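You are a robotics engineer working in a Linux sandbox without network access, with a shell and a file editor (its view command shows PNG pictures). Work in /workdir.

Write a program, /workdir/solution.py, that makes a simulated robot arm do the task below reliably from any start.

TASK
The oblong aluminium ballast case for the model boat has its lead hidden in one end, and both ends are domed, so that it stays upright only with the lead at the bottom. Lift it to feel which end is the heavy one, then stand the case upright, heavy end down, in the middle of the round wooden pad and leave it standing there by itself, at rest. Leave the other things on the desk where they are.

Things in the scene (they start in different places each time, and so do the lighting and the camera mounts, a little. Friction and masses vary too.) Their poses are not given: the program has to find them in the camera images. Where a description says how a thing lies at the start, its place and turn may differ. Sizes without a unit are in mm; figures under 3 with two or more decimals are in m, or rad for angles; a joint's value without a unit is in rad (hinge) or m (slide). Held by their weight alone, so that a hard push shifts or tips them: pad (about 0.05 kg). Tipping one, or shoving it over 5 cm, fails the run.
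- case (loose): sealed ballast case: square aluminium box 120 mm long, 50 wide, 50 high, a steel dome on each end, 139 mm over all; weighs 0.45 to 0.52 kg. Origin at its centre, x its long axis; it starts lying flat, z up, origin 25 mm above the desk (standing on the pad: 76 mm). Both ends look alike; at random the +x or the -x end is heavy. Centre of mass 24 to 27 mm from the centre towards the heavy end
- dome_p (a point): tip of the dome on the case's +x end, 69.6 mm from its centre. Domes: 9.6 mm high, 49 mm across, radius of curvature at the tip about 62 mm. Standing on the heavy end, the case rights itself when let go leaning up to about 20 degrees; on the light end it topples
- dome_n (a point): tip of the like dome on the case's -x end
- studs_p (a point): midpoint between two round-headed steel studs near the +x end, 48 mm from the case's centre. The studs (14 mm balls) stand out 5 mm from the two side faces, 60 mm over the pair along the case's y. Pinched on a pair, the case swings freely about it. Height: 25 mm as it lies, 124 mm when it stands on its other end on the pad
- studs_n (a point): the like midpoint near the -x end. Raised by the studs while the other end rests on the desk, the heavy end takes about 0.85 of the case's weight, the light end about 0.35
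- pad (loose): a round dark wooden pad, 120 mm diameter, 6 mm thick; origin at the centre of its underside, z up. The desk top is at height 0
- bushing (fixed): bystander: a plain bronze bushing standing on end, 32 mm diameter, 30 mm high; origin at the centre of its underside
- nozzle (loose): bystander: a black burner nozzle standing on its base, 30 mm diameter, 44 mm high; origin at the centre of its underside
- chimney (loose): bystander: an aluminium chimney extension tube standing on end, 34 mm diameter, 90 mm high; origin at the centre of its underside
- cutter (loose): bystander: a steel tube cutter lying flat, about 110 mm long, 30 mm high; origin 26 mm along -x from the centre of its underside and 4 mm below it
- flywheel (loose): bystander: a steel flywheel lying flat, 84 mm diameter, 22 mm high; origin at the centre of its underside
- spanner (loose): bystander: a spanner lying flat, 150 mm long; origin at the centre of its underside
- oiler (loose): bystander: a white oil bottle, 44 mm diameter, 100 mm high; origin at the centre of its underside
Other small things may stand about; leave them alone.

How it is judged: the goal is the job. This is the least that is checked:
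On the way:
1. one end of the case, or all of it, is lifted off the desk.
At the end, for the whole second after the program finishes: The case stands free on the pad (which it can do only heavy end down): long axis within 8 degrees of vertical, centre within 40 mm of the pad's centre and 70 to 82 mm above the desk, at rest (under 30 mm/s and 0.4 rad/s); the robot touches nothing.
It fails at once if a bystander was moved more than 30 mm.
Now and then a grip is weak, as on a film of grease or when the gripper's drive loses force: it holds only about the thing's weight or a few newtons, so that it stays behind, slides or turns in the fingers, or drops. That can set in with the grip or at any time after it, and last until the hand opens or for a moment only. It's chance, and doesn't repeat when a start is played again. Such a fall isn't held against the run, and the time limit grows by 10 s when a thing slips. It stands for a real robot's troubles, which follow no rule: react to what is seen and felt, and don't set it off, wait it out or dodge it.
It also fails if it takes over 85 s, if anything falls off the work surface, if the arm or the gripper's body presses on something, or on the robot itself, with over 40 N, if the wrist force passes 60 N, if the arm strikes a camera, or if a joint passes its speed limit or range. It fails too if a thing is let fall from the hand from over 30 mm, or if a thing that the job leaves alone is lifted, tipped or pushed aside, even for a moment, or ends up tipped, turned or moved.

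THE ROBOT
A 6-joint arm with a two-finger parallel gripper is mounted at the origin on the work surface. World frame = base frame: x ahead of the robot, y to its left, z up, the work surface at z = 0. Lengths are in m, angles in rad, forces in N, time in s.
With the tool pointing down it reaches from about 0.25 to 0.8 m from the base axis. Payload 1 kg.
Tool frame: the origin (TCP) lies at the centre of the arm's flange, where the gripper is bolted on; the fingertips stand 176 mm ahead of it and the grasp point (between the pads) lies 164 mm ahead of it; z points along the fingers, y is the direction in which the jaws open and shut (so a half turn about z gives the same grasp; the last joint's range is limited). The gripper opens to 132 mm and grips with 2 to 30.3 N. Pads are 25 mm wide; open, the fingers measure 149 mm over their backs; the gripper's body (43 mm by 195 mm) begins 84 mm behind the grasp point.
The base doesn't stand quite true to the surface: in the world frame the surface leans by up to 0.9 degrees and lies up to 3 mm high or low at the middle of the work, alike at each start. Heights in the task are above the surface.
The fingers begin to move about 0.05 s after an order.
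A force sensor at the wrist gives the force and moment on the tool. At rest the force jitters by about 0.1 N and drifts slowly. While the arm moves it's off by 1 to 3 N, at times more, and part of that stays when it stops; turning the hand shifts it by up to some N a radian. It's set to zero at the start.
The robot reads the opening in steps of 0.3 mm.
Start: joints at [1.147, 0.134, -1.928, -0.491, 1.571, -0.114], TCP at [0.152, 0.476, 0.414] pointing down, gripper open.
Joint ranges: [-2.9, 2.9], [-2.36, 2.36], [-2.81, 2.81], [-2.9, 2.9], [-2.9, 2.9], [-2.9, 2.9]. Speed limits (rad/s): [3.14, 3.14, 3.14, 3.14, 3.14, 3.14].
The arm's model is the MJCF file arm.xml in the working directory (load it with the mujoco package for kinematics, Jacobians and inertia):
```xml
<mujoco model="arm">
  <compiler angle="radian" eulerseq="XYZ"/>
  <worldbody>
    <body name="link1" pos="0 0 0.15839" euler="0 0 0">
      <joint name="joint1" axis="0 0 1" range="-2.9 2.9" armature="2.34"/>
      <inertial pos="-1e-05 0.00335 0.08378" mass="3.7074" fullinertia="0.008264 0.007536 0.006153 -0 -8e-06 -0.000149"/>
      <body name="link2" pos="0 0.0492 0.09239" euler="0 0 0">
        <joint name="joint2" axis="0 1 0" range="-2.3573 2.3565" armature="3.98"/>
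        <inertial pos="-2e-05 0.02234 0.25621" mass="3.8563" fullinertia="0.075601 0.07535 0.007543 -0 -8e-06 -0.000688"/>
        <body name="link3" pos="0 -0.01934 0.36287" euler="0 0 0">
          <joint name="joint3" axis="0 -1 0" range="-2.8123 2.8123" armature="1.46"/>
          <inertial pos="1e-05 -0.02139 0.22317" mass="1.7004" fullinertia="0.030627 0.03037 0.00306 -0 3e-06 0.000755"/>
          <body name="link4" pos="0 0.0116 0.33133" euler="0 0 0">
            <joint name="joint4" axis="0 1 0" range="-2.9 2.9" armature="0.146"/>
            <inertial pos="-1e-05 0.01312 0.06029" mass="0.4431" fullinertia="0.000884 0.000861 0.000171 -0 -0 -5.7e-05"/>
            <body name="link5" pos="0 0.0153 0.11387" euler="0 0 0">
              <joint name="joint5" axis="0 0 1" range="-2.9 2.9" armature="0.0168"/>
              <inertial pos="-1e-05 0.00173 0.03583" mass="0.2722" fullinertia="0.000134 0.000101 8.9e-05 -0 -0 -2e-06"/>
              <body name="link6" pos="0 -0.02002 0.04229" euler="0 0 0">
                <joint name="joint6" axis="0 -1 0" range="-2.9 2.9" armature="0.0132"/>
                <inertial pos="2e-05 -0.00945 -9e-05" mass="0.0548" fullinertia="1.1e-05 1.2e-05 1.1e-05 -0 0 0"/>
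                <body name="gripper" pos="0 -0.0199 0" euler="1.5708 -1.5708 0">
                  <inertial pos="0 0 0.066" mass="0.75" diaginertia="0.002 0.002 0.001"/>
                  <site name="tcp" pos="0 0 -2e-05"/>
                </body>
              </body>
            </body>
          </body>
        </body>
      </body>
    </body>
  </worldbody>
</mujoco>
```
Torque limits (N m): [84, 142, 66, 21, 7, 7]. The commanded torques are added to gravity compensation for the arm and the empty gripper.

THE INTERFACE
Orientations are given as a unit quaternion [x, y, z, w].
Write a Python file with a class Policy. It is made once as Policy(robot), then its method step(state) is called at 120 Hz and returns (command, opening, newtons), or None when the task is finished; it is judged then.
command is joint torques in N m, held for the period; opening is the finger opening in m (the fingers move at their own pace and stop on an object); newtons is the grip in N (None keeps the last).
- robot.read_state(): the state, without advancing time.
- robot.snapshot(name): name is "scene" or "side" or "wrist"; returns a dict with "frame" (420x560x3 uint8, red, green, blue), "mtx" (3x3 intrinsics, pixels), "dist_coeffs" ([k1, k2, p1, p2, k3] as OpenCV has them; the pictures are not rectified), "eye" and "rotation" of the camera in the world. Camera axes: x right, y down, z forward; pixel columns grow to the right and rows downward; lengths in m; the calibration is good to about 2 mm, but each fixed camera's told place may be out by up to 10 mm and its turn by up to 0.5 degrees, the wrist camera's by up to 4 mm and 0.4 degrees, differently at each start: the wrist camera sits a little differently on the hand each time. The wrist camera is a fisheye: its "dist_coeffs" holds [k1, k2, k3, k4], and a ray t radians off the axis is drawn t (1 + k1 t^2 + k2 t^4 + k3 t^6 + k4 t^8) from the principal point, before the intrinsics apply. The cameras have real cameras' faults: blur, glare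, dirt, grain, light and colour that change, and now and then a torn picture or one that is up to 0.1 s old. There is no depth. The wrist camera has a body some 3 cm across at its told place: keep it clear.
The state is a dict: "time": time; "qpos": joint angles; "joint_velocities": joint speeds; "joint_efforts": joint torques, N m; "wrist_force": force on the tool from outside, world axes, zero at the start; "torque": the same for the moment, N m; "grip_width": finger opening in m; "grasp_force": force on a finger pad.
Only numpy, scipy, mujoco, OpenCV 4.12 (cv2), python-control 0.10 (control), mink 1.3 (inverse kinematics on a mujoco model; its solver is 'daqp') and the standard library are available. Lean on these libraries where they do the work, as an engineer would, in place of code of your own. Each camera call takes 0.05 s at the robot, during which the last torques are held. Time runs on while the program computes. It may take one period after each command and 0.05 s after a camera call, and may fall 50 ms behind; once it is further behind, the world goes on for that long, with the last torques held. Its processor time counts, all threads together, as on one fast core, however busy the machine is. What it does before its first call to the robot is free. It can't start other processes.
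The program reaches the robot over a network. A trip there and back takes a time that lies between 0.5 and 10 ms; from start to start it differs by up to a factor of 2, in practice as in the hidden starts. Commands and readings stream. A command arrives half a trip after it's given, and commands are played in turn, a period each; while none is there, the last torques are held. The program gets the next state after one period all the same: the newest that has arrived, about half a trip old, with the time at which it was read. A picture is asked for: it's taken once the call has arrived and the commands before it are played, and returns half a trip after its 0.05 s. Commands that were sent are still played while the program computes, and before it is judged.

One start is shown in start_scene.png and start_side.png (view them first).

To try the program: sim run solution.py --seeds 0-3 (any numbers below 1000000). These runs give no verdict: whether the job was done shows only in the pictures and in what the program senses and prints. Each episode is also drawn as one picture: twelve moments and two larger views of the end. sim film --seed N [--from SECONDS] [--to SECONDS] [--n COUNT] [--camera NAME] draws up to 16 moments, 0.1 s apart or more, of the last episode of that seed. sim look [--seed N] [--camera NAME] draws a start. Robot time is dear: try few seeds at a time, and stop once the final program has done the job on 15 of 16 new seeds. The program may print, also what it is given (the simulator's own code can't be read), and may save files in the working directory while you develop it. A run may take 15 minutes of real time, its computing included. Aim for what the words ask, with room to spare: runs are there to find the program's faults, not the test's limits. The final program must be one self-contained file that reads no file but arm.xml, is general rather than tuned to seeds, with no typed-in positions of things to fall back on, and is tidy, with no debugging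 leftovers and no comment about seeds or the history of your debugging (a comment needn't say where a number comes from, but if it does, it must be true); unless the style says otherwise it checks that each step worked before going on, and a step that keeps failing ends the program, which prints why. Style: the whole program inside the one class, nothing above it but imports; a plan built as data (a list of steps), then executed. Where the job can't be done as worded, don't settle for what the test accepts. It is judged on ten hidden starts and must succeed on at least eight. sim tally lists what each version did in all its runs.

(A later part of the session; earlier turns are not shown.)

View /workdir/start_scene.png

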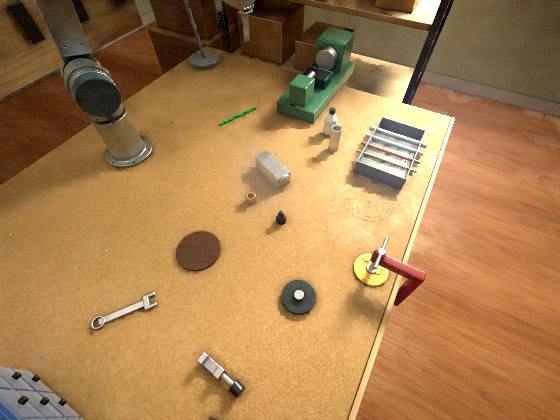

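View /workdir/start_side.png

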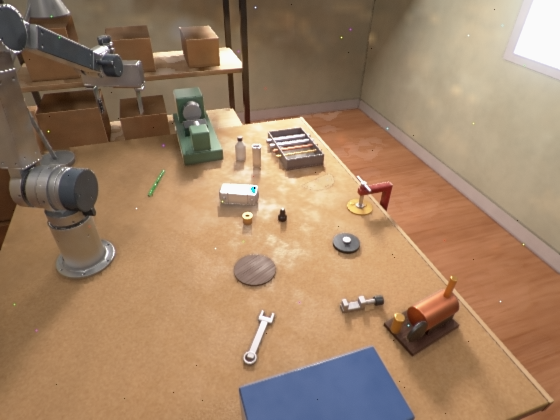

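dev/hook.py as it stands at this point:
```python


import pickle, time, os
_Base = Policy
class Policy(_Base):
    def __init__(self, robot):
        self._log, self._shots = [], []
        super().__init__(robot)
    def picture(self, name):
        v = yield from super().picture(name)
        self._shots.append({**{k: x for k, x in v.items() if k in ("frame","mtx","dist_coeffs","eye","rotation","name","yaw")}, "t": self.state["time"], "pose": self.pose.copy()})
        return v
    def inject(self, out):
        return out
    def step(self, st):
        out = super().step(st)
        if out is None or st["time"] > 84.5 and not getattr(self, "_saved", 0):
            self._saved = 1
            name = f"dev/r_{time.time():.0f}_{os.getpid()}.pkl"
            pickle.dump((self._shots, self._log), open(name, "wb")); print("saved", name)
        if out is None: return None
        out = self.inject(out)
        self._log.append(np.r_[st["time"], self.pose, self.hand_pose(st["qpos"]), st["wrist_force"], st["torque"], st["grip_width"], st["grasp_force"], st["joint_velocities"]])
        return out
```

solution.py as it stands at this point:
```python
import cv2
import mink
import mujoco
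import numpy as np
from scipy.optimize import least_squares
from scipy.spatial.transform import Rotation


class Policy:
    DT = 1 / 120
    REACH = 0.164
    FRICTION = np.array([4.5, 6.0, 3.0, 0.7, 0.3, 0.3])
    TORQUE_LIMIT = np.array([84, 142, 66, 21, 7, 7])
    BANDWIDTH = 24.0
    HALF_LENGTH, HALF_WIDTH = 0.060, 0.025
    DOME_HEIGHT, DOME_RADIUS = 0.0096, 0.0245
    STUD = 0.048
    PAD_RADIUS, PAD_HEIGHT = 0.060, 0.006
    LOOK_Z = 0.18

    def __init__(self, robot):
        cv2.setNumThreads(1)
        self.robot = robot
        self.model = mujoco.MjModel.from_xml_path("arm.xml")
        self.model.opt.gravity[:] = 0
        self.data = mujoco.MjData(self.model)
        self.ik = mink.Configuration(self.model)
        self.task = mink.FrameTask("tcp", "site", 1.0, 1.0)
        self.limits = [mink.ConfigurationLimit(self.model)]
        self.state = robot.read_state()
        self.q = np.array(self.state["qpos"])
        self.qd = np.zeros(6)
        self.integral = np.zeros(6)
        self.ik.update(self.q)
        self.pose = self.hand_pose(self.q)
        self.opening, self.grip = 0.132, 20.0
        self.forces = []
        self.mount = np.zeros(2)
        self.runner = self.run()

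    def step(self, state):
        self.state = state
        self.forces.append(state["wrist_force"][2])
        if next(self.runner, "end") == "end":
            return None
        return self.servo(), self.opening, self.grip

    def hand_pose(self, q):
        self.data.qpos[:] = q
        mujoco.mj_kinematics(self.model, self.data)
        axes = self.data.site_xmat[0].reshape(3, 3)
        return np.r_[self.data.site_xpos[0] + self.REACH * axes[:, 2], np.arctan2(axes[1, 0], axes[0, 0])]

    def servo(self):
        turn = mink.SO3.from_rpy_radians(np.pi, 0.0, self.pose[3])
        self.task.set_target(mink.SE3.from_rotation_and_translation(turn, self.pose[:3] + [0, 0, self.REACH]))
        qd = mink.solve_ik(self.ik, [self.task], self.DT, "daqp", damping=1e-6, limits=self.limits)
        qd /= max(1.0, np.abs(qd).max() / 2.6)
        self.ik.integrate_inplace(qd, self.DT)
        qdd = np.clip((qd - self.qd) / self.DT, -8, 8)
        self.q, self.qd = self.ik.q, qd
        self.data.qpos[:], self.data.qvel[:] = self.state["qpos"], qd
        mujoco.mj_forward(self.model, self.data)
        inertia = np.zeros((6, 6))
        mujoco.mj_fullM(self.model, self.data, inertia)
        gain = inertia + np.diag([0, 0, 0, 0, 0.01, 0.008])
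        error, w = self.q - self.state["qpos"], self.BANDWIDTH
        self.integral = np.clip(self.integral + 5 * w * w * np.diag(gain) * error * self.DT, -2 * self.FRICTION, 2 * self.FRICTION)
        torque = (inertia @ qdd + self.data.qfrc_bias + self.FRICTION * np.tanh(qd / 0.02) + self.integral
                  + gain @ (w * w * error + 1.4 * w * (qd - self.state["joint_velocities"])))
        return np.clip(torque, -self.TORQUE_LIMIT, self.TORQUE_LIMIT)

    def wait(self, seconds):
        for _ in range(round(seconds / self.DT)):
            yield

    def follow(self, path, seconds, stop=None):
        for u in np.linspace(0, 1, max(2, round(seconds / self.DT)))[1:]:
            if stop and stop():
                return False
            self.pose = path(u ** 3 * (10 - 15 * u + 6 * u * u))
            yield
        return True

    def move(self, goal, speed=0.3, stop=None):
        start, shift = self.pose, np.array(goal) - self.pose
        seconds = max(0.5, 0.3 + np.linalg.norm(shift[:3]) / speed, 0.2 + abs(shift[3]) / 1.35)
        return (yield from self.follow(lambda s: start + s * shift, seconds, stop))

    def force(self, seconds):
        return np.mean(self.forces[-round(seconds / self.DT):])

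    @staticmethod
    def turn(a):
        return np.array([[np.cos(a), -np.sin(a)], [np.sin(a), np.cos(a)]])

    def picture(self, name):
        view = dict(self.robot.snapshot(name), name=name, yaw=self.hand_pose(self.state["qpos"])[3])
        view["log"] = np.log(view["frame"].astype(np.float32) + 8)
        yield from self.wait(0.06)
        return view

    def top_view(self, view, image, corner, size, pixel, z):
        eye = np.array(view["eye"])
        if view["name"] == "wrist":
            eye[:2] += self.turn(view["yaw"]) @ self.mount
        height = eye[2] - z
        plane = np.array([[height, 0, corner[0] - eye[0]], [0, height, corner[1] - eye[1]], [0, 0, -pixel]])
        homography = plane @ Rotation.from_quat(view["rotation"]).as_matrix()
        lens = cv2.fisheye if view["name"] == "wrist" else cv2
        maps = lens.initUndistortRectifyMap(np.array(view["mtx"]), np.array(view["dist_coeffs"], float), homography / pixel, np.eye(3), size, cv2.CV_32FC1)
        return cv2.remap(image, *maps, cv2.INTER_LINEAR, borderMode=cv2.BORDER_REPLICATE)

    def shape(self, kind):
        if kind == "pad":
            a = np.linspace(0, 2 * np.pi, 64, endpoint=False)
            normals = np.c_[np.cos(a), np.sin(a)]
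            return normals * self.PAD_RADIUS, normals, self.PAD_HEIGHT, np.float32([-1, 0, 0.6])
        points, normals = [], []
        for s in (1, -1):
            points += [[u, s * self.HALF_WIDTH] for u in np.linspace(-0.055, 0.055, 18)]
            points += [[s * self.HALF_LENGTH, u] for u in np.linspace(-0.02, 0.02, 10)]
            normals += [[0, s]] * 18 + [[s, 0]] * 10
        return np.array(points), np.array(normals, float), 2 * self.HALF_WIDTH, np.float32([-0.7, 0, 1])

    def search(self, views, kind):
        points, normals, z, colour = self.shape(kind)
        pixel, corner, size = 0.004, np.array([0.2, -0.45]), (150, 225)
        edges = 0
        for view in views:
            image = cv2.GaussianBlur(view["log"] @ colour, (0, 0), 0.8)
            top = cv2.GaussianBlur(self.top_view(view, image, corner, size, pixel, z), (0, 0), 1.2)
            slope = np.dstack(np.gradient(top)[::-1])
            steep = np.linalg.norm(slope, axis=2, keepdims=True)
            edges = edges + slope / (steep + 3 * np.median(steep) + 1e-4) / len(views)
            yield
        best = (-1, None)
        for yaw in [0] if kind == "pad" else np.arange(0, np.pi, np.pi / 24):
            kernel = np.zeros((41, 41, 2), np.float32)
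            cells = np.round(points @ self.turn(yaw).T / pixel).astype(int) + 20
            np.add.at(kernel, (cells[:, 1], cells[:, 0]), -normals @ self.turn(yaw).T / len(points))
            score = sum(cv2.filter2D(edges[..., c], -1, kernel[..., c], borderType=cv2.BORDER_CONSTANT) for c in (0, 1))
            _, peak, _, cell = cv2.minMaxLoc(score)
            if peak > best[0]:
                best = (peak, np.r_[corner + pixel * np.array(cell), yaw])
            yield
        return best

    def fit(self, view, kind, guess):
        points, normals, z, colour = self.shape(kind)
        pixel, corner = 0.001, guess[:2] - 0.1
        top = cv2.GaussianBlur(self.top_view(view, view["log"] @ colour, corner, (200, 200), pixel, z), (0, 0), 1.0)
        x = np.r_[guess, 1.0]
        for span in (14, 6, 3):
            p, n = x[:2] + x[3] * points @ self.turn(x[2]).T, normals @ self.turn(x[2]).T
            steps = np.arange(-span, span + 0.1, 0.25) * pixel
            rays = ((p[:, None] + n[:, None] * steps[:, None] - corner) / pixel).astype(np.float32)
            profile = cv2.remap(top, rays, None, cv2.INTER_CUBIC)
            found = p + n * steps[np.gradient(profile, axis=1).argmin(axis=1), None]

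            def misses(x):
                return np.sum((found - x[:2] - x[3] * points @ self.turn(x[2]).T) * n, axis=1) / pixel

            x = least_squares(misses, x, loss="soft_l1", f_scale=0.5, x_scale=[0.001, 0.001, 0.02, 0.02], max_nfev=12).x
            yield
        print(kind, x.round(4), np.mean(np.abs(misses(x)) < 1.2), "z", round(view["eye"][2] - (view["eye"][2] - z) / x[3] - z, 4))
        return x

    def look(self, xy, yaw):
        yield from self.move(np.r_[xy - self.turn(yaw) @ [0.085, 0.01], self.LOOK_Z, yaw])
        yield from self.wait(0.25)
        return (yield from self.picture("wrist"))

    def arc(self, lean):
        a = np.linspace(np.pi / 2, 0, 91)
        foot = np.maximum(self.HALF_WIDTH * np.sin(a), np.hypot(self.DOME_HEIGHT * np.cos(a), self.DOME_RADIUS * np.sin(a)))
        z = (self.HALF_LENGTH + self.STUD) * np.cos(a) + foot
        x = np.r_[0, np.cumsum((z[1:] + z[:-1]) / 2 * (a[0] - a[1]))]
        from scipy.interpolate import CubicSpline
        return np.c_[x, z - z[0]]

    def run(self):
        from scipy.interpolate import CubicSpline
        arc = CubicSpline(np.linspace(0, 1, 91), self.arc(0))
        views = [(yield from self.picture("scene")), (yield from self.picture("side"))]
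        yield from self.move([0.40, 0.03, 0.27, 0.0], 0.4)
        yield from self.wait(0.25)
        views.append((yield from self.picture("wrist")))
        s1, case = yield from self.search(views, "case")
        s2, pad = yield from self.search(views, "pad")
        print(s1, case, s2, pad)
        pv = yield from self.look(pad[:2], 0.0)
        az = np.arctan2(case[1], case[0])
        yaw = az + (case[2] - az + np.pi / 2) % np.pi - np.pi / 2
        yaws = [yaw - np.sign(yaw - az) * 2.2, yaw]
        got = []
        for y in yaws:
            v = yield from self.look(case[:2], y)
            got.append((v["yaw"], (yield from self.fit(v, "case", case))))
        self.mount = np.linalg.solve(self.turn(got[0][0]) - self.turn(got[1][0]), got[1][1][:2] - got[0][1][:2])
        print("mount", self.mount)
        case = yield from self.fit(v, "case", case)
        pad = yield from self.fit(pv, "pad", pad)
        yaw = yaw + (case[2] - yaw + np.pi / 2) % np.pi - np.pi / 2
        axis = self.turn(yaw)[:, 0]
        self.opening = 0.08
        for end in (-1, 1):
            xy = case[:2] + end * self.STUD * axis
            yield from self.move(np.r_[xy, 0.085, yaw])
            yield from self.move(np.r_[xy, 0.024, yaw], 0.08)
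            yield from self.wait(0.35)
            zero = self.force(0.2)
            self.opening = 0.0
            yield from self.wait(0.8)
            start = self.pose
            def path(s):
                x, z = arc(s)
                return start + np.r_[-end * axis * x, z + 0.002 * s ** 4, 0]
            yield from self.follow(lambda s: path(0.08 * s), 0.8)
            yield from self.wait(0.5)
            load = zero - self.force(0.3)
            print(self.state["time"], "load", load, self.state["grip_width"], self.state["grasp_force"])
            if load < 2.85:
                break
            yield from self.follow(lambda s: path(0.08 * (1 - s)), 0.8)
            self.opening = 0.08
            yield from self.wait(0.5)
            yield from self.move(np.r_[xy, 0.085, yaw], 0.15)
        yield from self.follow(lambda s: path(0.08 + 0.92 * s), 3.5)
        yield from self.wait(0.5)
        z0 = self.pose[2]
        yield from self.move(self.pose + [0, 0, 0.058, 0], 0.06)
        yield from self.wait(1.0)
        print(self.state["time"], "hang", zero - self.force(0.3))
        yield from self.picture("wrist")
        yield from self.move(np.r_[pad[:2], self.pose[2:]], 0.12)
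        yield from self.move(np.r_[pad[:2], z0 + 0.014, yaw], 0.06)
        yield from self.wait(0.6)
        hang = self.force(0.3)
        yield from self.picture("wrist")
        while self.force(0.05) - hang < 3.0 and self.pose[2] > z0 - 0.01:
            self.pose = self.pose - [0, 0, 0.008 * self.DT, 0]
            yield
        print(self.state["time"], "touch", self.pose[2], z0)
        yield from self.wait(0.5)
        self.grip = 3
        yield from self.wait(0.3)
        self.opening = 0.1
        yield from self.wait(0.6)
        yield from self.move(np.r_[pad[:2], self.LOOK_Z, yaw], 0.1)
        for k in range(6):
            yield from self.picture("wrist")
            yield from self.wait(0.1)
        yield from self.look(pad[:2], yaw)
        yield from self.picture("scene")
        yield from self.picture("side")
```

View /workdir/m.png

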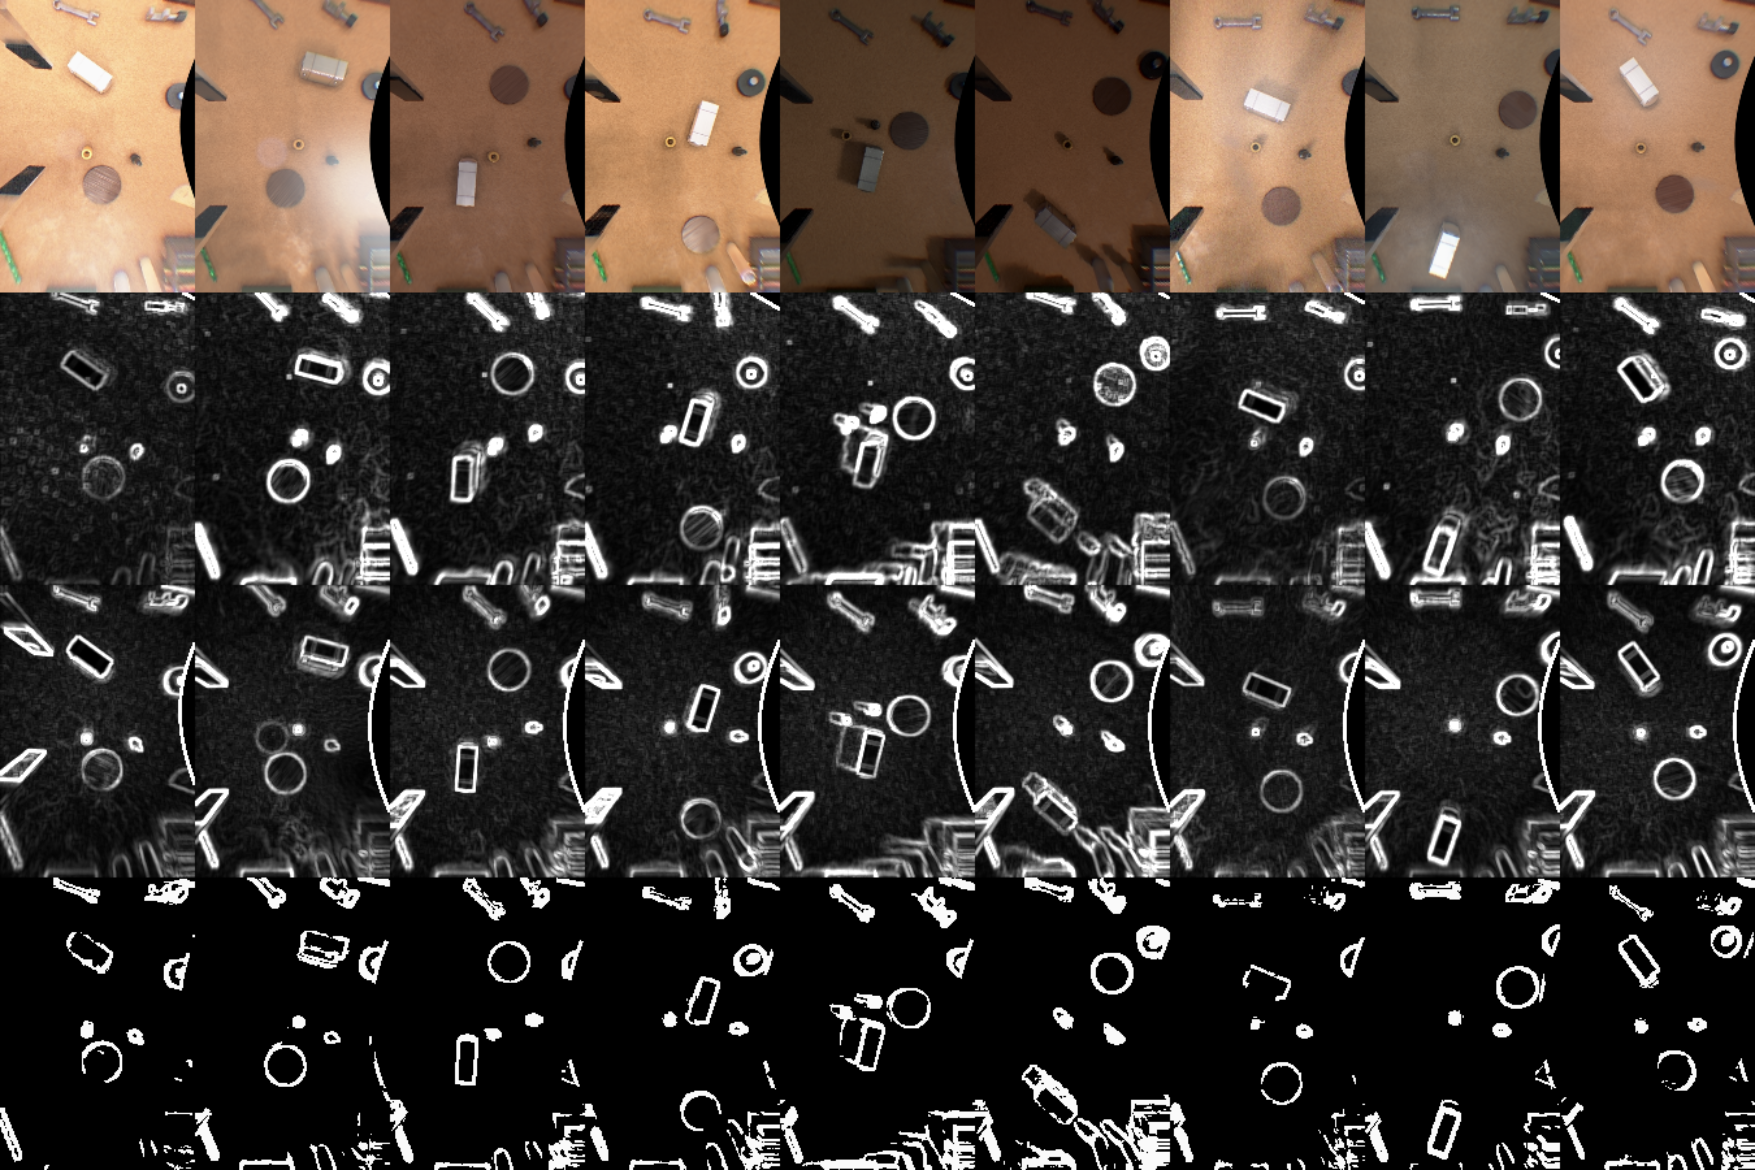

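```bash
cd /workdir && cat > solution.py <<'EOF'
import cv2
import mink
import mujoco
import numpy as np
from scipy.optimize import least_squares
from scipy.spatial.transform import Rotation


class Policy:
    """Stands the ballast case on the pad, heavy end down.

    The hand always points down; its pose is [x, y, z, yaw] of the grasp point. It pinches a pair
    of studs and weighs that end. Raised by its light end, the case swings heavy end down, and is
    carried to the pad like that. The steps are generators that yield once per control period.
    """

    class Failed(Exception):
        """A step did not do what it should."""

    # Arm and hand
    DT = 1 / 120
    BANDWIDTH = 24.0
    JOINT_FRICTION = np.array([4.5, 6.0, 3.0, 0.7, 0.3, 0.3])
    TORQUE_LIMIT = np.array([84, 142, 66, 21, 7, 7])
    JOINT_SPEED = 2.6
    FLANGE_TO_GRASP, GRASP_TO_TIP = 0.164, 0.012
    NARROW, WIDE = 0.080, 0.125
    GRIP, LEAST_GRIP = 20.0, 2.0

    # Case and pad
    HALF_LENGTH, HALF_WIDTH, DOME = 0.060, 0.025, 0.0096
    STUD_OFFSET, STUD_SPAN = 0.048, 0.060
    STUD_RISE = HALF_LENGTH + DOME + STUD_OFFSET - HALF_WIDTH
    WEIGHT = 4.75
    PAD_RADIUS, PAD_HEIGHT = 0.060, 0.006

    # Heights of the grasp point, and of the carried case's foot (clear of the nozzle)
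    LOOK_Z, HOVER_Z, PINCH_Z = 0.18, 0.08, 0.023
    CARRY_Z = 0.056

    # The part of the desk that is searched, the pose that overlooks it, and the size of a map cell
    AREA = np.array([[0.2, -0.45], [0.8, 0.45]])
    SURVEY_POSE = np.array([0.40, 0.03, 0.27, 0.0])
    CELL = 0.004

    TRIES = 4

    def __init__(self, robot):
        cv2.setNumThreads(1)
        self.model = mujoco.MjModel.from_xml_path("arm.xml")
        self.model.opt.gravity[:] = 0
        self.data = mujoco.MjData(self.model)
        self.reference = mink.Configuration(self.model)
        self.hand_task = mink.FrameTask("tcp", "site", 1.0, 1.0)
        self.limits = [mink.ConfigurationLimit(self.model)]

        self.robot = robot
        self.state = robot.read_state()
        self.reference.update(np.array(self.state["qpos"]))
        self.reference_speed = np.zeros(6)
        self.integral = np.zeros(6)
        self.pose = self.hand_pose()
        self.opening, self.grip = self.WIDE, self.GRIP
        self.lifts = []  # history of the vertical wrist force

        self.camera_shift = None  # error of the wrist camera's told place, along the tool's x and y
        self.pad = None  # x, y
        self.case = None  # x, y, yaw
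        self.posture = "lying"
        self.foot = None  # where the heavy end was last known to be
        self.end = -1  # the end to be pinched, along the case's yaw
        self.desk = None  # desk height at the case
        self.clutter = None  # x, y of the edges seen on the desk
        self.unloaded = 0.0  # vertical wrist force of the empty hand
        self.heavy_in_hand = False
        self.pinched_at = None
        self.lost = False

        # Each step: name, action, the condition under which it runs, where to go on if it fails.
        def always():
            return True

        def lying():
            return self.posture == "lying"

        def standing():
            return self.posture == "standing"

        self.plan = [
            ("survey", self.survey, always, "survey"),
            ("find again", self.find_again, lambda: self.lost, "find again"),
            ("measure", self.measure_case, always, "find again"),
            ("pinch an end", self.pinch_end, lying, "find again"),
            ("weigh", self.weigh, lying, "find again"),
            ("change ends", self.change_ends, lambda: lying() and self.heavy_in_hand, "find again"),
            ("raise", self.raise_upright, lying, "find again"),
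            ("pinch the top", self.pinch_top, standing, "find again"),
            ("lift", self.lift, always, "find again"),
            ("carry", self.carry, always, "find again"),
            ("set down", self.set_down, always, "find again"),
            ("check", self.check, always, "find again"),
        ]
        self.runner = self.execute()

    def step(self, state):
        self.state = state
        self.lifts.append(state["wrist_force"][2])
        try:
            next(self.runner)
        except StopIteration:
            return None
        return self.servo(), self.opening, self.grip

    def execute(self):
        """Runs the plan. After a failed step the hand is freed and the plan resumes further back."""
        names = [name for name, *_ in self.plan]
        failures = dict.fromkeys(names, 0)
        index = 0
        yield from self.wait(0.1)
        while index < len(self.plan):
            name, action, needed, resume = self.plan[index]
            index += 1
            if not needed():
                continue
            try:
                yield from action()
            except self.Failed as why:
                failures[name] += 1
                self.report(f"step '{name}' failed: {why}")
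                yield from self.back_off()
                if failures[name] >= self.TRIES:
                    self.report(f"giving up: step '{name}' failed {self.TRIES} times")
                    return
                self.lost = resume == "find again"
                index = names.index(resume)
        self.report("done")

    def report(self, text):
        print(f"{self.state['time']:5.1f} s: {text}")

    def require(self, condition, why):
        if not condition:
            raise self.Failed(why)

    # ---------------------------------------------------------------- steps

    def survey(self):
        """Finds the case and the pad in all three cameras, and takes a close look at the pad."""
        views = [(yield from self.picture("scene")), (yield from self.picture("side"))]
        yield from self.move(self.SURVEY_POSE, 0.4)
        yield from self.wait(0.25)
        views.append((yield from self.picture("wrist")))
        case_score, self.case = yield from self.search(views, "lying", self.AREA)
        pad_score, pad = yield from self.search(views, "pad", self.AREA)
        self.require(case_score > 0.4, "the case is not to be seen")
        self.require(pad_score > 0.4, "the pad is not to be seen")
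        self.clutter = self.map_clutter(views[0], views[2], pad)
        yield from self.look(pad, 0.0)
        self.pad = np.median((yield from self.watch("pad", pad, 3)), axis=0)[:2]

    def find_again(self):
        """Looks for the case after a mishap: it may lie or stand anywhere near its last known place."""
        yield from self.look(self.case, self.pose[3])
        views = [(yield from self.picture("wrist"))]
        nearby = self.case[:2] + [[-0.2], [0.2]]
        found = []
        for posture in ("lying", "standing"):
            score, place = yield from self.search(views, posture, nearby)
            found.append((score, posture, place))
        print(found)
        score, posture, place = max(found, key=lambda f: f[0])
        self.require(score > 0.5, "the case is not to be seen")
        self.posture, self.case = posture, place
        self.report(f"the case is {posture} at {place[:2].round(3)}")

    def measure_case(self):
        """Measures the case from above; the first time from two sides, to calibrate the camera."""
        yaw = self.grasp_yaw()
        first = None
        if self.camera_shift is None:
            other = yaw - np.copysign(2.2, yaw - np.arctan2(self.case[1], self.case[0]))
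            yield from self.look(self.case, other)
            first = np.median((yield from self.watch(self.posture, self.case, 3)), axis=0)
        yield from self.look(self.case, yaw)
        if self.posture == "lying":
            case = np.median((yield from self.watch("lying", self.case, 3)), axis=0)
        else:
            case, _ = yield from self.watch_rocking(self.case)
        if first is not None:
            shift = np.linalg.solve(self.turn(other) - self.turn(yaw), (case - first)[:2])
            self.require(np.linalg.norm(shift) < 0.01, "two looks at the case disagree")
            self.camera_shift = shift
            case[:2] += self.turn(yaw) @ shift
            self.pad += shift
            print("shift", shift)
        self.case = case
        self.case[2] = self.grasp_yaw()
        self.desk = None
        if self.foot is not None:
            self.end = -1 if (self.foot - case[:2]) @ self.axis() > 0 else 1

    def pinch_end(self):
        """Straddles one end of the lying case, feels for the desk and pinches the studs."""
        xy, yaw = self.case[:2] + self.end * self.STUD_OFFSET * self.axis(), self.case[2]
        self.opening = self.NARROW
        yield from self.move([*xy, max(self.pose[2], self.HOVER_Z), yaw])
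        yield from self.move([*xy, self.HOVER_Z, yaw])
        if self.desk is None:
            yield from self.descend(self.PINCH_Z + 0.003)
            self.require((yield from self.feel_down(0.025)), "the desk is not where it should be")
            self.desk = self.pose[2] - self.GRASP_TO_TIP
            print("desk", xy, self.desk)
            yield from self.move([*xy, self.desk + self.PINCH_Z, yaw])
        else:
            yield from self.descend(self.desk + self.PINCH_Z)
        yield from self.close()
        self.require(self.on_studs(), f"missed the studs: the jaws are {self.state['grip_width']:.3f} m apart")

    def weigh(self):
        """Feels the load on the pinched end after going up and after going down, so that friction cancels."""
        loads = []
        for height in (0.014, 0.008):
            yield from self.move(self.pinched_at + [0, 0, height, 0])
            yield from self.wait(0.45)
            loads.append(self.load(0.3))
        self.require(self.on_studs(), "the studs slipped out")
        share = np.mean(loads) / self.WEIGHT
        self.report(f"this end takes {share:.2f} of the weight")
        print(loads)
        self.require(0.15 < share < 0.52 or 0.65 < share < 1.15, "the load fits neither end")
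        self.heavy_in_hand = share > 0.6
        self.foot = self.case[:2] + self.end * self.HALF_LENGTH * self.axis() * (1 if self.heavy_in_hand else -1)

    def change_ends(self):
        """Lays the heavy end down, takes the other one and makes sure that it is the light one."""
        yield from self.move(self.pinched_at)
        yield from self.release(self.NARROW)
        yield from self.move([*self.pose[:2], self.HOVER_Z, self.pose[3]])
        self.end = -self.end
        yield from self.pinch_end()
        yield from self.weigh()
        self.require(not self.heavy_in_hand, "both ends feel heavy")

    def raise_upright(self):
        """Raises the light end on a quarter ellipse, which keeps the case within the patch it lay on."""
        start = self.pose
        ahead = -self.end * 0.075 * self.axis()
        rise = self.pinched_at[2] + self.STUD_RISE + 0.003 - start[2]

        def path(s):
            return start + [*(ahead * (1 - np.cos(s * np.pi / 2))), rise * np.sin(s * np.pi / 2), 0]

        kept = yield from self.follow(path, 2.8, lambda: not self.on_studs())
        self.require(kept, "the studs slipped out")

    def pinch_top(self):
        """Takes the standing case at the height of its upper studs."""
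        self.desk = 0.0
        z = self.floor(self.case) + self.STUD_RISE + self.PINCH_Z - 0.003
        self.opening = self.WIDE
        yield from self.move([*self.case[:2], self.LOOK_Z, self.case[2]])
        yield from self.descend(z)
        yield from self.close()
        self.require(self.holding(), "the jaws closed on nothing")

    def lift(self):
        z = self.desk + self.PINCH_Z + self.STUD_RISE + self.CARRY_Z
        kept = yield from self.move([*self.pose[:2], z, self.pose[3]], 0.07, self.dropped)
        yield from self.wait(0.3)
        self.require(kept and self.holding() and self.load(0.2) > 0.6 * self.WEIGHT, "the case stayed behind")

    def carry(self):
        """Carries the case round the other things, so that none is under it should it fall."""
        start = self.pose
        route, length = self.choose_route(start[:2], self.pad)
        kept = yield from self.follow(lambda s: np.r_[route(s), start[2:]], 0.8 + length / 0.11, self.dropped)
        self.require(kept, "the case fell")

    def set_down(self):
        """Feels for the pad, then eases the grip just above it, so that the case settles plumb."""
        kept = yield from self.move(self.pose - [0, 0, self.CARRY_Z - 0.03, 0], 0.07, self.dropped)
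        self.require(kept, "the case fell")
        self.require((yield from self.feel_down(0.045)), "the pad is not where it should be")
        self.require(self.holding(), "the case fell")
        print("pad z", self.pad, self.pose[2] - self.STUD_RISE - self.PINCH_Z - self.PAD_HEIGHT)
        yield from self.move(self.pose + [0, 0, 0.003, 0])
        for self.grip in np.geomspace(self.GRIP, self.LEAST_GRIP, round(2.0 / self.DT)):
            yield
            if self.load(0.08) < 0.4 * self.WEIGHT:
                break
        else:
            yield from self.move(self.pose - [0, 0, 0.004, 0], 0.005, lambda: self.load(0.05) < 0.2 * self.WEIGHT)
        print("grip", self.grip)
        yield from self.wait(0.3)
        yield from self.release(self.WIDE)
        self.case, self.foot = np.r_[self.pad, self.pose[3]], self.pad
        yield from self.move([*self.pose[:2], self.LOOK_Z, self.pose[3]], 0.1)

    def check(self):
        """Watches the top of the case until it stands still over the middle of the pad."""
        yield from self.look(self.case, self.pose[3])
        for _ in range(4):
            top, sway = yield from self.watch_rocking(self.case)
            offset = np.linalg.norm(top[:2] - self.pad)
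            self.report(f"the top is {1000 * offset:.1f} mm off the pad's middle and sways by {1000 * sway:.1f} mm")
            self.require(offset < 0.02, "the case stands off the middle")
            if sway < 0.003:
                return
        raise self.Failed("the case keeps rocking")

    def back_off(self):
        """Puts down whatever is still in the hand, opens it and goes straight up."""
        yield from self.wait(0.3)
        if self.holding() and self.load(0.2) > 0.1 * self.WEIGHT:
            yield from self.feel_down(self.pose[2] - self.PINCH_Z, 0.04)
        yield from self.release(self.NARROW if self.pose[2] < self.HOVER_Z else self.WIDE)
        yield from self.move([*self.pose[:2], max(self.pose[2], self.LOOK_Z), self.pose[3]], 0.15)
        self.opening = self.WIDE

    # ---------------------------------------------------------------- geometry

    @staticmethod
    def turn(angle):
        return np.array([[np.cos(angle), -np.sin(angle)], [np.sin(angle), np.cos(angle)]])

    def axis(self):
        return self.turn(self.case[2])[:, 0]

    def grasp_yaw(self):
        """The case's yaw: for a lying case the one facing away from the base, else the one nearest the hand's."""
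        if self.posture == "lying":
            near, period = np.arctan2(self.case[1], self.case[0]), np.pi
        else:
            near, period = self.pose[3], np.pi / 2
        return near + (self.case[2] - near + period / 2) % period - period / 2

    def floor(self, place):
        """Height of what the case stands on at this place."""
        return self.PAD_HEIGHT * (np.linalg.norm(place[:2] - self.pad) < self.PAD_RADIUS)

    def choose_route(self, start, goal):
        """Of a fan of bowed routes, returns the one that keeps best clear of the clutter, and its length."""
        across = self.turn(np.pi / 2) @ (goal - start)
        s = np.linspace(0, 1, 30)[:, None]
        best = (np.inf, None, None)
        for bow in np.linspace(-0.45, 0.45, 19):
            def route(s, bow=bow):
                return start + s * (goal - start) + 4 * s * (1 - s) * bow * across

            points = route(s)
            length = np.linalg.norm(np.diff(points, axis=0), axis=1).sum()
            gaps = self.clutter.query(points)[0]
            reach = np.linalg.norm(points, axis=1)
            cost = length * (0.25 + np.mean(np.exp(-gaps / 0.05)) + 10 * np.mean((reach < 0.32) | (reach > 0.72)))
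            best = min(best, (cost, route, length), key=lambda option: option[0])
        return best[1:]

    # ---------------------------------------------------------------- touch

    def load(self, seconds):
        """The weight on the hand, averaged over the last moments."""
        return self.unloaded - np.mean(self.lifts[-round(seconds / self.DT):])

    def holding(self):
        return self.opening == 0 and self.state["grip_width"] > 1.6 * self.HALF_WIDTH

    def on_studs(self):
        return abs(self.state["grip_width"] - self.STUD_SPAN) < 0.004

    def dropped(self):
        """Whether the hanging case has gone from the hand; until then, keeps track of where it is."""
        if self.holding():
            self.case, self.foot = self.pose[[0, 1, 3]], self.pose[:2]
        return not self.holding()

    def close(self):
        yield from self.wait(0.3)
        self.unloaded -= self.load(0.2)
        self.opening, self.grip = 0.0, self.GRIP
        yield from self.wait(0.6)
        self.pinched_at = self.pose

    def release(self, opening):
        self.opening = opening
        yield from self.wait(0.4)
        self.grip = self.GRIP

    def descend(self, z):
        """Goes straight down with open fingers, stopping if they land on something."""
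        before = self.load(0.2)
        free = yield from self.move([*self.pose[:2], z, self.pose[3]], 0.08, lambda: before - self.load(0.04) > 7)
        self.require(free, "the fingers met something on the way down")

    def feel_down(self, depth, speed=0.018):
        """Creeps down until something pushes back; returns whether that happened within the depth."""
        yield from self.wait(0.2)
        before, lowest = self.load(0.15), self.pose[2] - depth
        pace = 0.0
        while self.pose[2] > lowest:
            if before - self.load(0.04) > 3.0:
                self.pose = np.r_[self.pose[:2], self.hand_pose()[2], self.pose[3]]
                return True
            pace = min(speed, pace + 0.2 * self.DT)
            self.pose = self.pose - [0, 0, pace * self.DT, 0]
            yield
        return False

    # ---------------------------------------------------------------- sight

    def look(self, place, yaw):
        """Brings the wrist camera over a place."""
        yield from self.move([*(place[:2] - self.turn(yaw) @ [0.08, 0.01]), self.LOOK_Z, yaw])
        yield from self.wait(0.25)

    def picture(self, name):
        view = dict(self.robot.snapshot(name), name=name)
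        view["eye"] = np.array(view["eye"])
        if name == "wrist" and self.camera_shift is not None:
            view["eye"][:2] += self.turn(self.pose[3]) @ self.camera_shift
        view["log"] = np.log(view["frame"].astype(np.float32) + 8)
        yield from self.wait(0.06)
        return view

    def watch(self, kind, guess, count):
        """Fits an outline near the guess in several wrist pictures; returns x, y, yaw of the good fits."""
        views, places = [], []
        for _ in range(count):
            views.append((yield from self.picture("wrist")))
        for view in views:
            _, place = yield from self.search([view], kind, guess[:2] + [[-0.04], [0.04]], guess[2])
            place = yield from self.fit(view, kind, place)
            if place is not None:
                places.append(place)
        self.require(len(places) > count / 2, f"the outline of the {kind} shape does not fit the pictures")
        return np.array(places)

    def watch_rocking(self, guess):
        """Watches the standing case for a whole swing; returns its top's mean place and how far it sways."""
        places = yield from self.watch("standing", guess, 8)
        middle = places.mean(axis=0)
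        return middle, np.sqrt(2 * places[:, :2].var(axis=0).sum())

    def outline(self, kind):
        """Points and outward normals round a top face, its height, and the mix of log colours that is high inside."""
        if kind == "pad":
            angles = np.linspace(0, 2 * np.pi, 64, endpoint=False)
            normals = np.c_[np.cos(angles), np.sin(angles)]
            return self.PAD_RADIUS * normals, normals, self.PAD_HEIGHT, np.float32([-1, 0, 0.6])
        if kind == "lying":
            half, z = np.array([self.HALF_LENGTH, self.HALF_WIDTH]), 2 * self.HALF_WIDTH
        else:
            half, z = np.full(2, self.HALF_WIDTH), 2 * self.HALF_LENGTH + self.DOME + self.floor(self.case)
        points, normals = [], []
        for normal in np.array([[1, 0], [0, 1], [-1, 0], [0, -1]]):
            along = np.abs(normal[::-1])
            reach = half @ along - 0.004
            for u in np.linspace(-reach, reach, 10 if reach < self.HALF_WIDTH else 18):
                points.append(normal * half + u * along)
                normals.append(normal)
        return np.array(points), np.array(normals, float), z, np.float32([-0.7, 0, 1])

    def top_view(self, view, image, area, cell, z):
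        """The image as it would look from straight above, were all of it at height z."""
        eye = view["eye"]
        height, (dx, dy) = eye[2] - z, area[0] - eye[:2]
        rays_to_cells = np.array([[height, 0, dx], [0, height, dy], [0, 0, -cell]]) / cell
        homography = rays_to_cells @ Rotation.from_quat(view["rotation"]).as_matrix()
        size = tuple(round(side / cell) for side in area[1] - area[0])
        lens = cv2.fisheye if view["name"] == "wrist" else cv2
        maps = lens.initUndistortRectifyMap(np.array(view["mtx"]), np.array(view["dist_coeffs"], float),
                                            homography, np.eye(3), size, cv2.CV_32FC1)
        return cv2.remap(image, *maps, cv2.INTER_LINEAR, borderMode=cv2.BORDER_REPLICATE)

    def search(self, views, kind, area, near_yaw=None):
        """Finds where in the area the views' edges best match an outline; returns the score and x, y, yaw."""
        points, normals, z, colour = self.outline(kind)
        rim = 20
        padded = area + rim * self.CELL * np.array([[-1], [1]])
        edges = 0
        for view in views:
            top = self.top_view(view, cv2.GaussianBlur(view["log"] @ colour, (0, 0), 0.8), padded, self.CELL, z)
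            slope = np.dstack(np.gradient(cv2.GaussianBlur(top, (0, 0), 1.2))[::-1])
            steepness = np.linalg.norm(slope, axis=2, keepdims=True)
            edges = edges + slope / (steepness + 3 * np.median(steepness) + 1e-4) / len(views)
            yield
        period = {"pad": 0.1, "lying": np.pi, "standing": np.pi / 2}[kind]
        yaws = np.arange(0, period, np.pi / 24)
        if near_yaw is not None:
            yaws = near_yaw + yaws - yaws[len(yaws) // 2]
        best = (-1.0, None)
        for count, yaw in enumerate(yaws):
            kernel = np.zeros((2 * rim + 1, 2 * rim + 1, 2), np.float32)
            cells = np.round(points @ self.turn(yaw).T / self.CELL).astype(int) + rim
            np.add.at(kernel, (cells[:, 1], cells[:, 0]), -normals @ self.turn(yaw).T / len(points))
            score = sum(cv2.matchTemplate(edges[..., c], kernel[..., c], cv2.TM_CCORR) for c in (0, 1))
            _, peak, _, cell = cv2.minMaxLoc(score)
            if peak > best[0]:
                best = (peak, np.r_[area[0] + self.CELL * np.array(cell), yaw])
            if count % 4 == 3:
                yield
        return best

    def fit(self, view, kind, guess):
        """Fits an outline to the edges in a close view; returns x, y, yaw, or None if it does not fit."""
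        points, normals, z, colour = self.outline(kind)
        mm, area = 0.001, guess[:2] + [[-0.1], [0.1]]
        top = cv2.GaussianBlur(self.top_view(view, view["log"] @ colour, area, mm, z), (0, 0), 1.0)

        def placed(x):
            return x[:2] + x[3] * points @ self.turn(x[2]).T

        def misses(x, edge, outward):
            return np.sum((edge - placed(x)) * outward, axis=1) / mm

        x = np.r_[guess, 1.0]
        for span in (8, 3):
            outward = normals @ self.turn(x[2]).T
            rays = placed(x)[:, None] + outward[:, None] * np.arange(-span, span + 0.1, 0.25)[:, None] * mm
            profiles = cv2.remap(top, ((rays - area[0]) / mm).astype(np.float32), None, cv2.INTER_CUBIC)
            edge = rays[np.arange(len(rays)), np.gradient(profiles, axis=1).argmin(axis=1)]
            x = least_squares(misses, x, args=(edge, outward), loss="soft_l1", f_scale=0.5,
                              x_scale=[mm, mm, 0.02, 0.02], max_nfev=10).x
            yield
        agreeing = np.mean(np.abs(misses(x, edge, outward)) < 1.5)
        self.fits = getattr(self, "fits", []) + [(kind, x, agreeing)]
        return x[:3] if agreeing > 0.6 and abs(x[3] - 1) < 0.12 else None

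    def map_clutter(self, scene, wrist, pad):
        """A search tree of the places where both cameras see edges, other than the case's and the pad's."""
        seen = True
        for view in (scene, wrist):
            top = self.top_view(view, cv2.GaussianBlur(view["log"], (0, 0), 1.0), self.AREA, self.CELL, 0.02)
            contrast = cv2.morphologyEx(top, cv2.MORPH_GRADIENT, np.ones((3, 3))).max(axis=2)
            seen = seen & (cv2.dilate(contrast, np.ones((3, 3))) > 3.5 * np.median(contrast))
        places = self.AREA[0] + self.CELL * np.argwhere(seen)[:, ::-1]
        on_case = np.all(np.abs((places - self.case[:2]) @ self.turn(self.case[2])) < [0.085, 0.05], axis=1)
        on_pad = np.linalg.norm(places - pad[:2], axis=1) < self.PAD_RADIUS + 0.02
        return KDTree(places[~on_case & ~on_pad])

    # ---------------------------------------------------------------- motion

    def wait(self, seconds):
        for _ in range(round(seconds / self.DT)):
            yield

    def follow(self, path, seconds, stop=None):
        """Follows path(0..1) with minimum jerk; returns False if stop() cut it short."""
        for u in np.linspace(0, 1, round(seconds / self.DT))[1:]:
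            if stop and stop():
                return False
            self.pose = path(u ** 3 * (10 - 15 * u + 6 * u * u))
            yield
        return True

    def move(self, goal, speed=0.3, stop=None):
        start, shift = self.pose, np.array(goal) - self.pose
        if np.abs(shift).max() < 1e-6:
            return True
        seconds = max(0.4 + np.linalg.norm(shift[:3]) / speed, 0.3 + abs(shift[3]) / 1.2)
        return (yield from self.follow(lambda s: start + s * shift, seconds, stop))

    def hand_pose(self):
        self.data.qpos[:] = self.state["qpos"]
        mujoco.mj_kinematics(self.model, self.data)
        site = self.data.site("tcp")
        axes = site.xmat.reshape(3, 3)
        return np.r_[site.xpos + self.FLANGE_TO_GRASP * axes[:, 2], np.arctan2(axes[1, 0], axes[0, 0])]

    def servo(self):
        """Joint torques that track the wanted pose: inverse dynamics, friction feed-forward and PID."""
        down = mink.SO3.from_rpy_radians(np.pi, 0.0, self.pose[3])
        flange = self.pose[:3] + [0, 0, self.FLANGE_TO_GRASP]
        self.hand_task.set_target(mink.SE3.from_rotation_and_translation(down, flange))
        speed = mink.solve_ik(self.reference, [self.hand_task], self.DT, "daqp", damping=1e-6, limits=self.limits)
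        speed /= max(1.0, np.abs(speed).max() / self.JOINT_SPEED)
        self.reference.integrate_inplace(speed, self.DT)
        acceleration = np.clip((speed - self.reference_speed) / self.DT, -8, 8)
        self.reference_speed = speed

        self.data.qpos[:], self.data.qvel[:] = self.state["qpos"], speed
        mujoco.mj_forward(self.model, self.data)
        inertia = np.zeros((6, 6))
        mujoco.mj_fullM(self.model, self.data, inertia)
        gain = inertia + np.diag([0, 0, 0, 0, 0.01, 0.008])
        w = self.BANDWIDTH
        error = self.reference.q - self.state["qpos"]
        self.integral = np.clip(self.integral + 5 * w * w * np.diag(gain) * error * self.DT,
                                -2 * self.JOINT_FRICTION, 2 * self.JOINT_FRICTION)
        torque = (inertia @ acceleration + self.data.qfrc_bias + self.JOINT_FRICTION * np.tanh(speed / 0.02)
                  + gain @ (w * w * error + 1.4 * w * (speed - self.state["joint_velocities"])) + self.integral)
        return np.clip(torque, -self.TORQUE_LIMIT, self.TORQUE_LIMIT)
EOF
sed -i 's/^from scipy.spatial.transform/from scipy.spatial import KDTree\n&/' solution.py
sed -i 's/self.hand_pose(st\["qpos"\])/self.hand_pose()/; s/print("saved", name)/print("saved", name); print("fits", {k:(round(min(a for kk,x,a in self.fits if kk==k),2), round(float(np.median([x[3] for kk,x,a in self.fits if kk==k])),3)) for k in set(f[0] for f in self.fits)})/' dev/hook.py
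cat solution.py dev/hook.py > dev/t.py; sim run dev/t.py --seeds 1-4
```

```text
seed 1: ran (33.66 s)
  peaks (forces smoothed over 0.04 s; joint_speed as a share of its limit): {'wrist_N': 9.68, 'joint_speed': 0.71}
  printed:
    shift [ 0.00384992 -0.003917  ]
    desk [0.46715513 0.1053376 ] 0.002433434516286647
     15.2 s: this end takes 0.48 of the weight
    [np.float64(2.7625269684203073), np.float64(1.791526130393432)]
    pad z [ 0.60481845 -0.05459031] 0.0021015235171192564
    grip 2.0
     31.0 s: the top is 6.3 mm off the pad's middle and sways by 3.2 mm
     32.4 s: the top is 6.3 mm off the pad's middle and sways by 3.0 mm
     32.4 s: done
    saved dev/r_1799214936_11302.pkl
    fits {'lying': (np.float64(0.89), 1.019), 'pad': (np.float64(0.94), 1.012), 'standing': (np.float64(0.85), 1.012)}
seed 2: ran (33.47 s)
  peaks (forces smoothed over 0.04 s; joint_speed as a share of its limit): {'wrist_N': 6.91, 'joint_speed': 0.69}
  printed:
    shift [4.49664781e-03 4.53867077e-05]
    desk [ 0.54406064 -0.24100339] 0.003887547317742362
     15.8 s: this end takes 0.35 of the weight
    [np.float64(2.1022865866293445), np.float64(1.1854617689462204)]
    pad z [0.48225993 0.13325125] 0.0013674468002997636
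    grip 5.7160621381370715
     32.2 s: the top is 1.1 mm off the pad's middle and sways by 0.4 mm
     32.2 s: done
    saved dev/r_1799214940_11305.pkl
    fits {'pad': (np.float64(0.94), 1.009), 'lying': (np.float64(0.91), 1.012), 'standing': (np.float64(0.92), 1.005)}
seed 3: ran (34.82 s)
  peaks (forces smoothed over 0.04 s; joint_speed as a share of its limit): {'wrist_N': 7.23, 'joint_speed': 0.71}
  printed:
    shift [ 0.00150919 -0.00171991]
    desk [0.44019865 0.05379023] 0.002850387157075484
     16.0 s: this end takes 0.39 of the weight
    [np.float64(2.1304803389160085), np.float64(1.5553336794331714)]
    pad z [ 0.56987683 -0.19784116] 0.0031967518689341706
    grip 2.0
     33.5 s: the top is 8.2 mm off the pad's middle and sways by 2.8 mm
     33.5 s: done
    saved dev/r_1799214936_11306.pkl
    fits {'pad': (np.float64(0.89), 1.027), 'standing': (np.float64(0.9), 1.032), 'lying': (np.float64(0.91), 1.023)}
seed 4: ran (60.43 s)
  peaks (forces smoothed over 0.04 s; joint_speed as a share of its limit): {'wrist_N': 12.63, 'joint_speed': 0.7}
  printed:
    shift [ 0.00086143 -0.00144366]
    desk [ 0.54357115 -0.02382619] 0.0027684218593254477
     16.2 s: this end takes 0.80 of the weight
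    [np.float64(4.068252824656167), np.float64(3.5140284167471907)]
     22.0 s: this end takes 0.38 of the weight
    [np.float64(2.1283160338554015), np.float64(1.435836749394024)]
    pad z [0.56065569 0.28042231] 7.544967279518415e-05
    grip 9.71007231475801
     37.5 s: the top is 5.3 mm off the pad's middle and sways by 6.7 mm
     38.8 s: the top is 5.7 mm off the pad's middle and sways by 5.6 mm
     40.2 s: the top is 6.5 mm off the pad's middle and sways by 4.7 mm
     41.5 s: the top is 7.0 mm off the pad's middle and sways by 3.4 mm
     41.5 s: step 'check' failed: the case keeps rocking
    [(0.5559407472610474, 'lying', array([0.75665569, 0.31642231, 0.13089969])), (0.8244564533233643, 'standing', array([0.56065569, 0.28442231, 0.13089969]))]
     42.7 s: the case is standing at [0.561 0.284]
    pad z [0.56065569 0.28042231] -0.002765439050870096
    grip 2.0
     59.1 s: the top is 5.0 mm off the pad's middle and sways by 3.0 mm
     59.1 s: done
    saved dev/r_1799215011_11303.pkl
    fits {'standing': (np.float64(0.88), 0.994), 'pad': (np.float64(0.92), 1.007), 'lying': (np.float64(0.93), 1.008)}
seed 1 drawn, picture: /workdir/pics/film_15_1.png
seed 2 drawn, picture: /workdir/pics/film_15_2.png
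seed 3 drawn, picture: /workdir/pics/film_15_3.png
seed 4 drawn, picture: /workdir/pics/film_15_4.png
4 run
```

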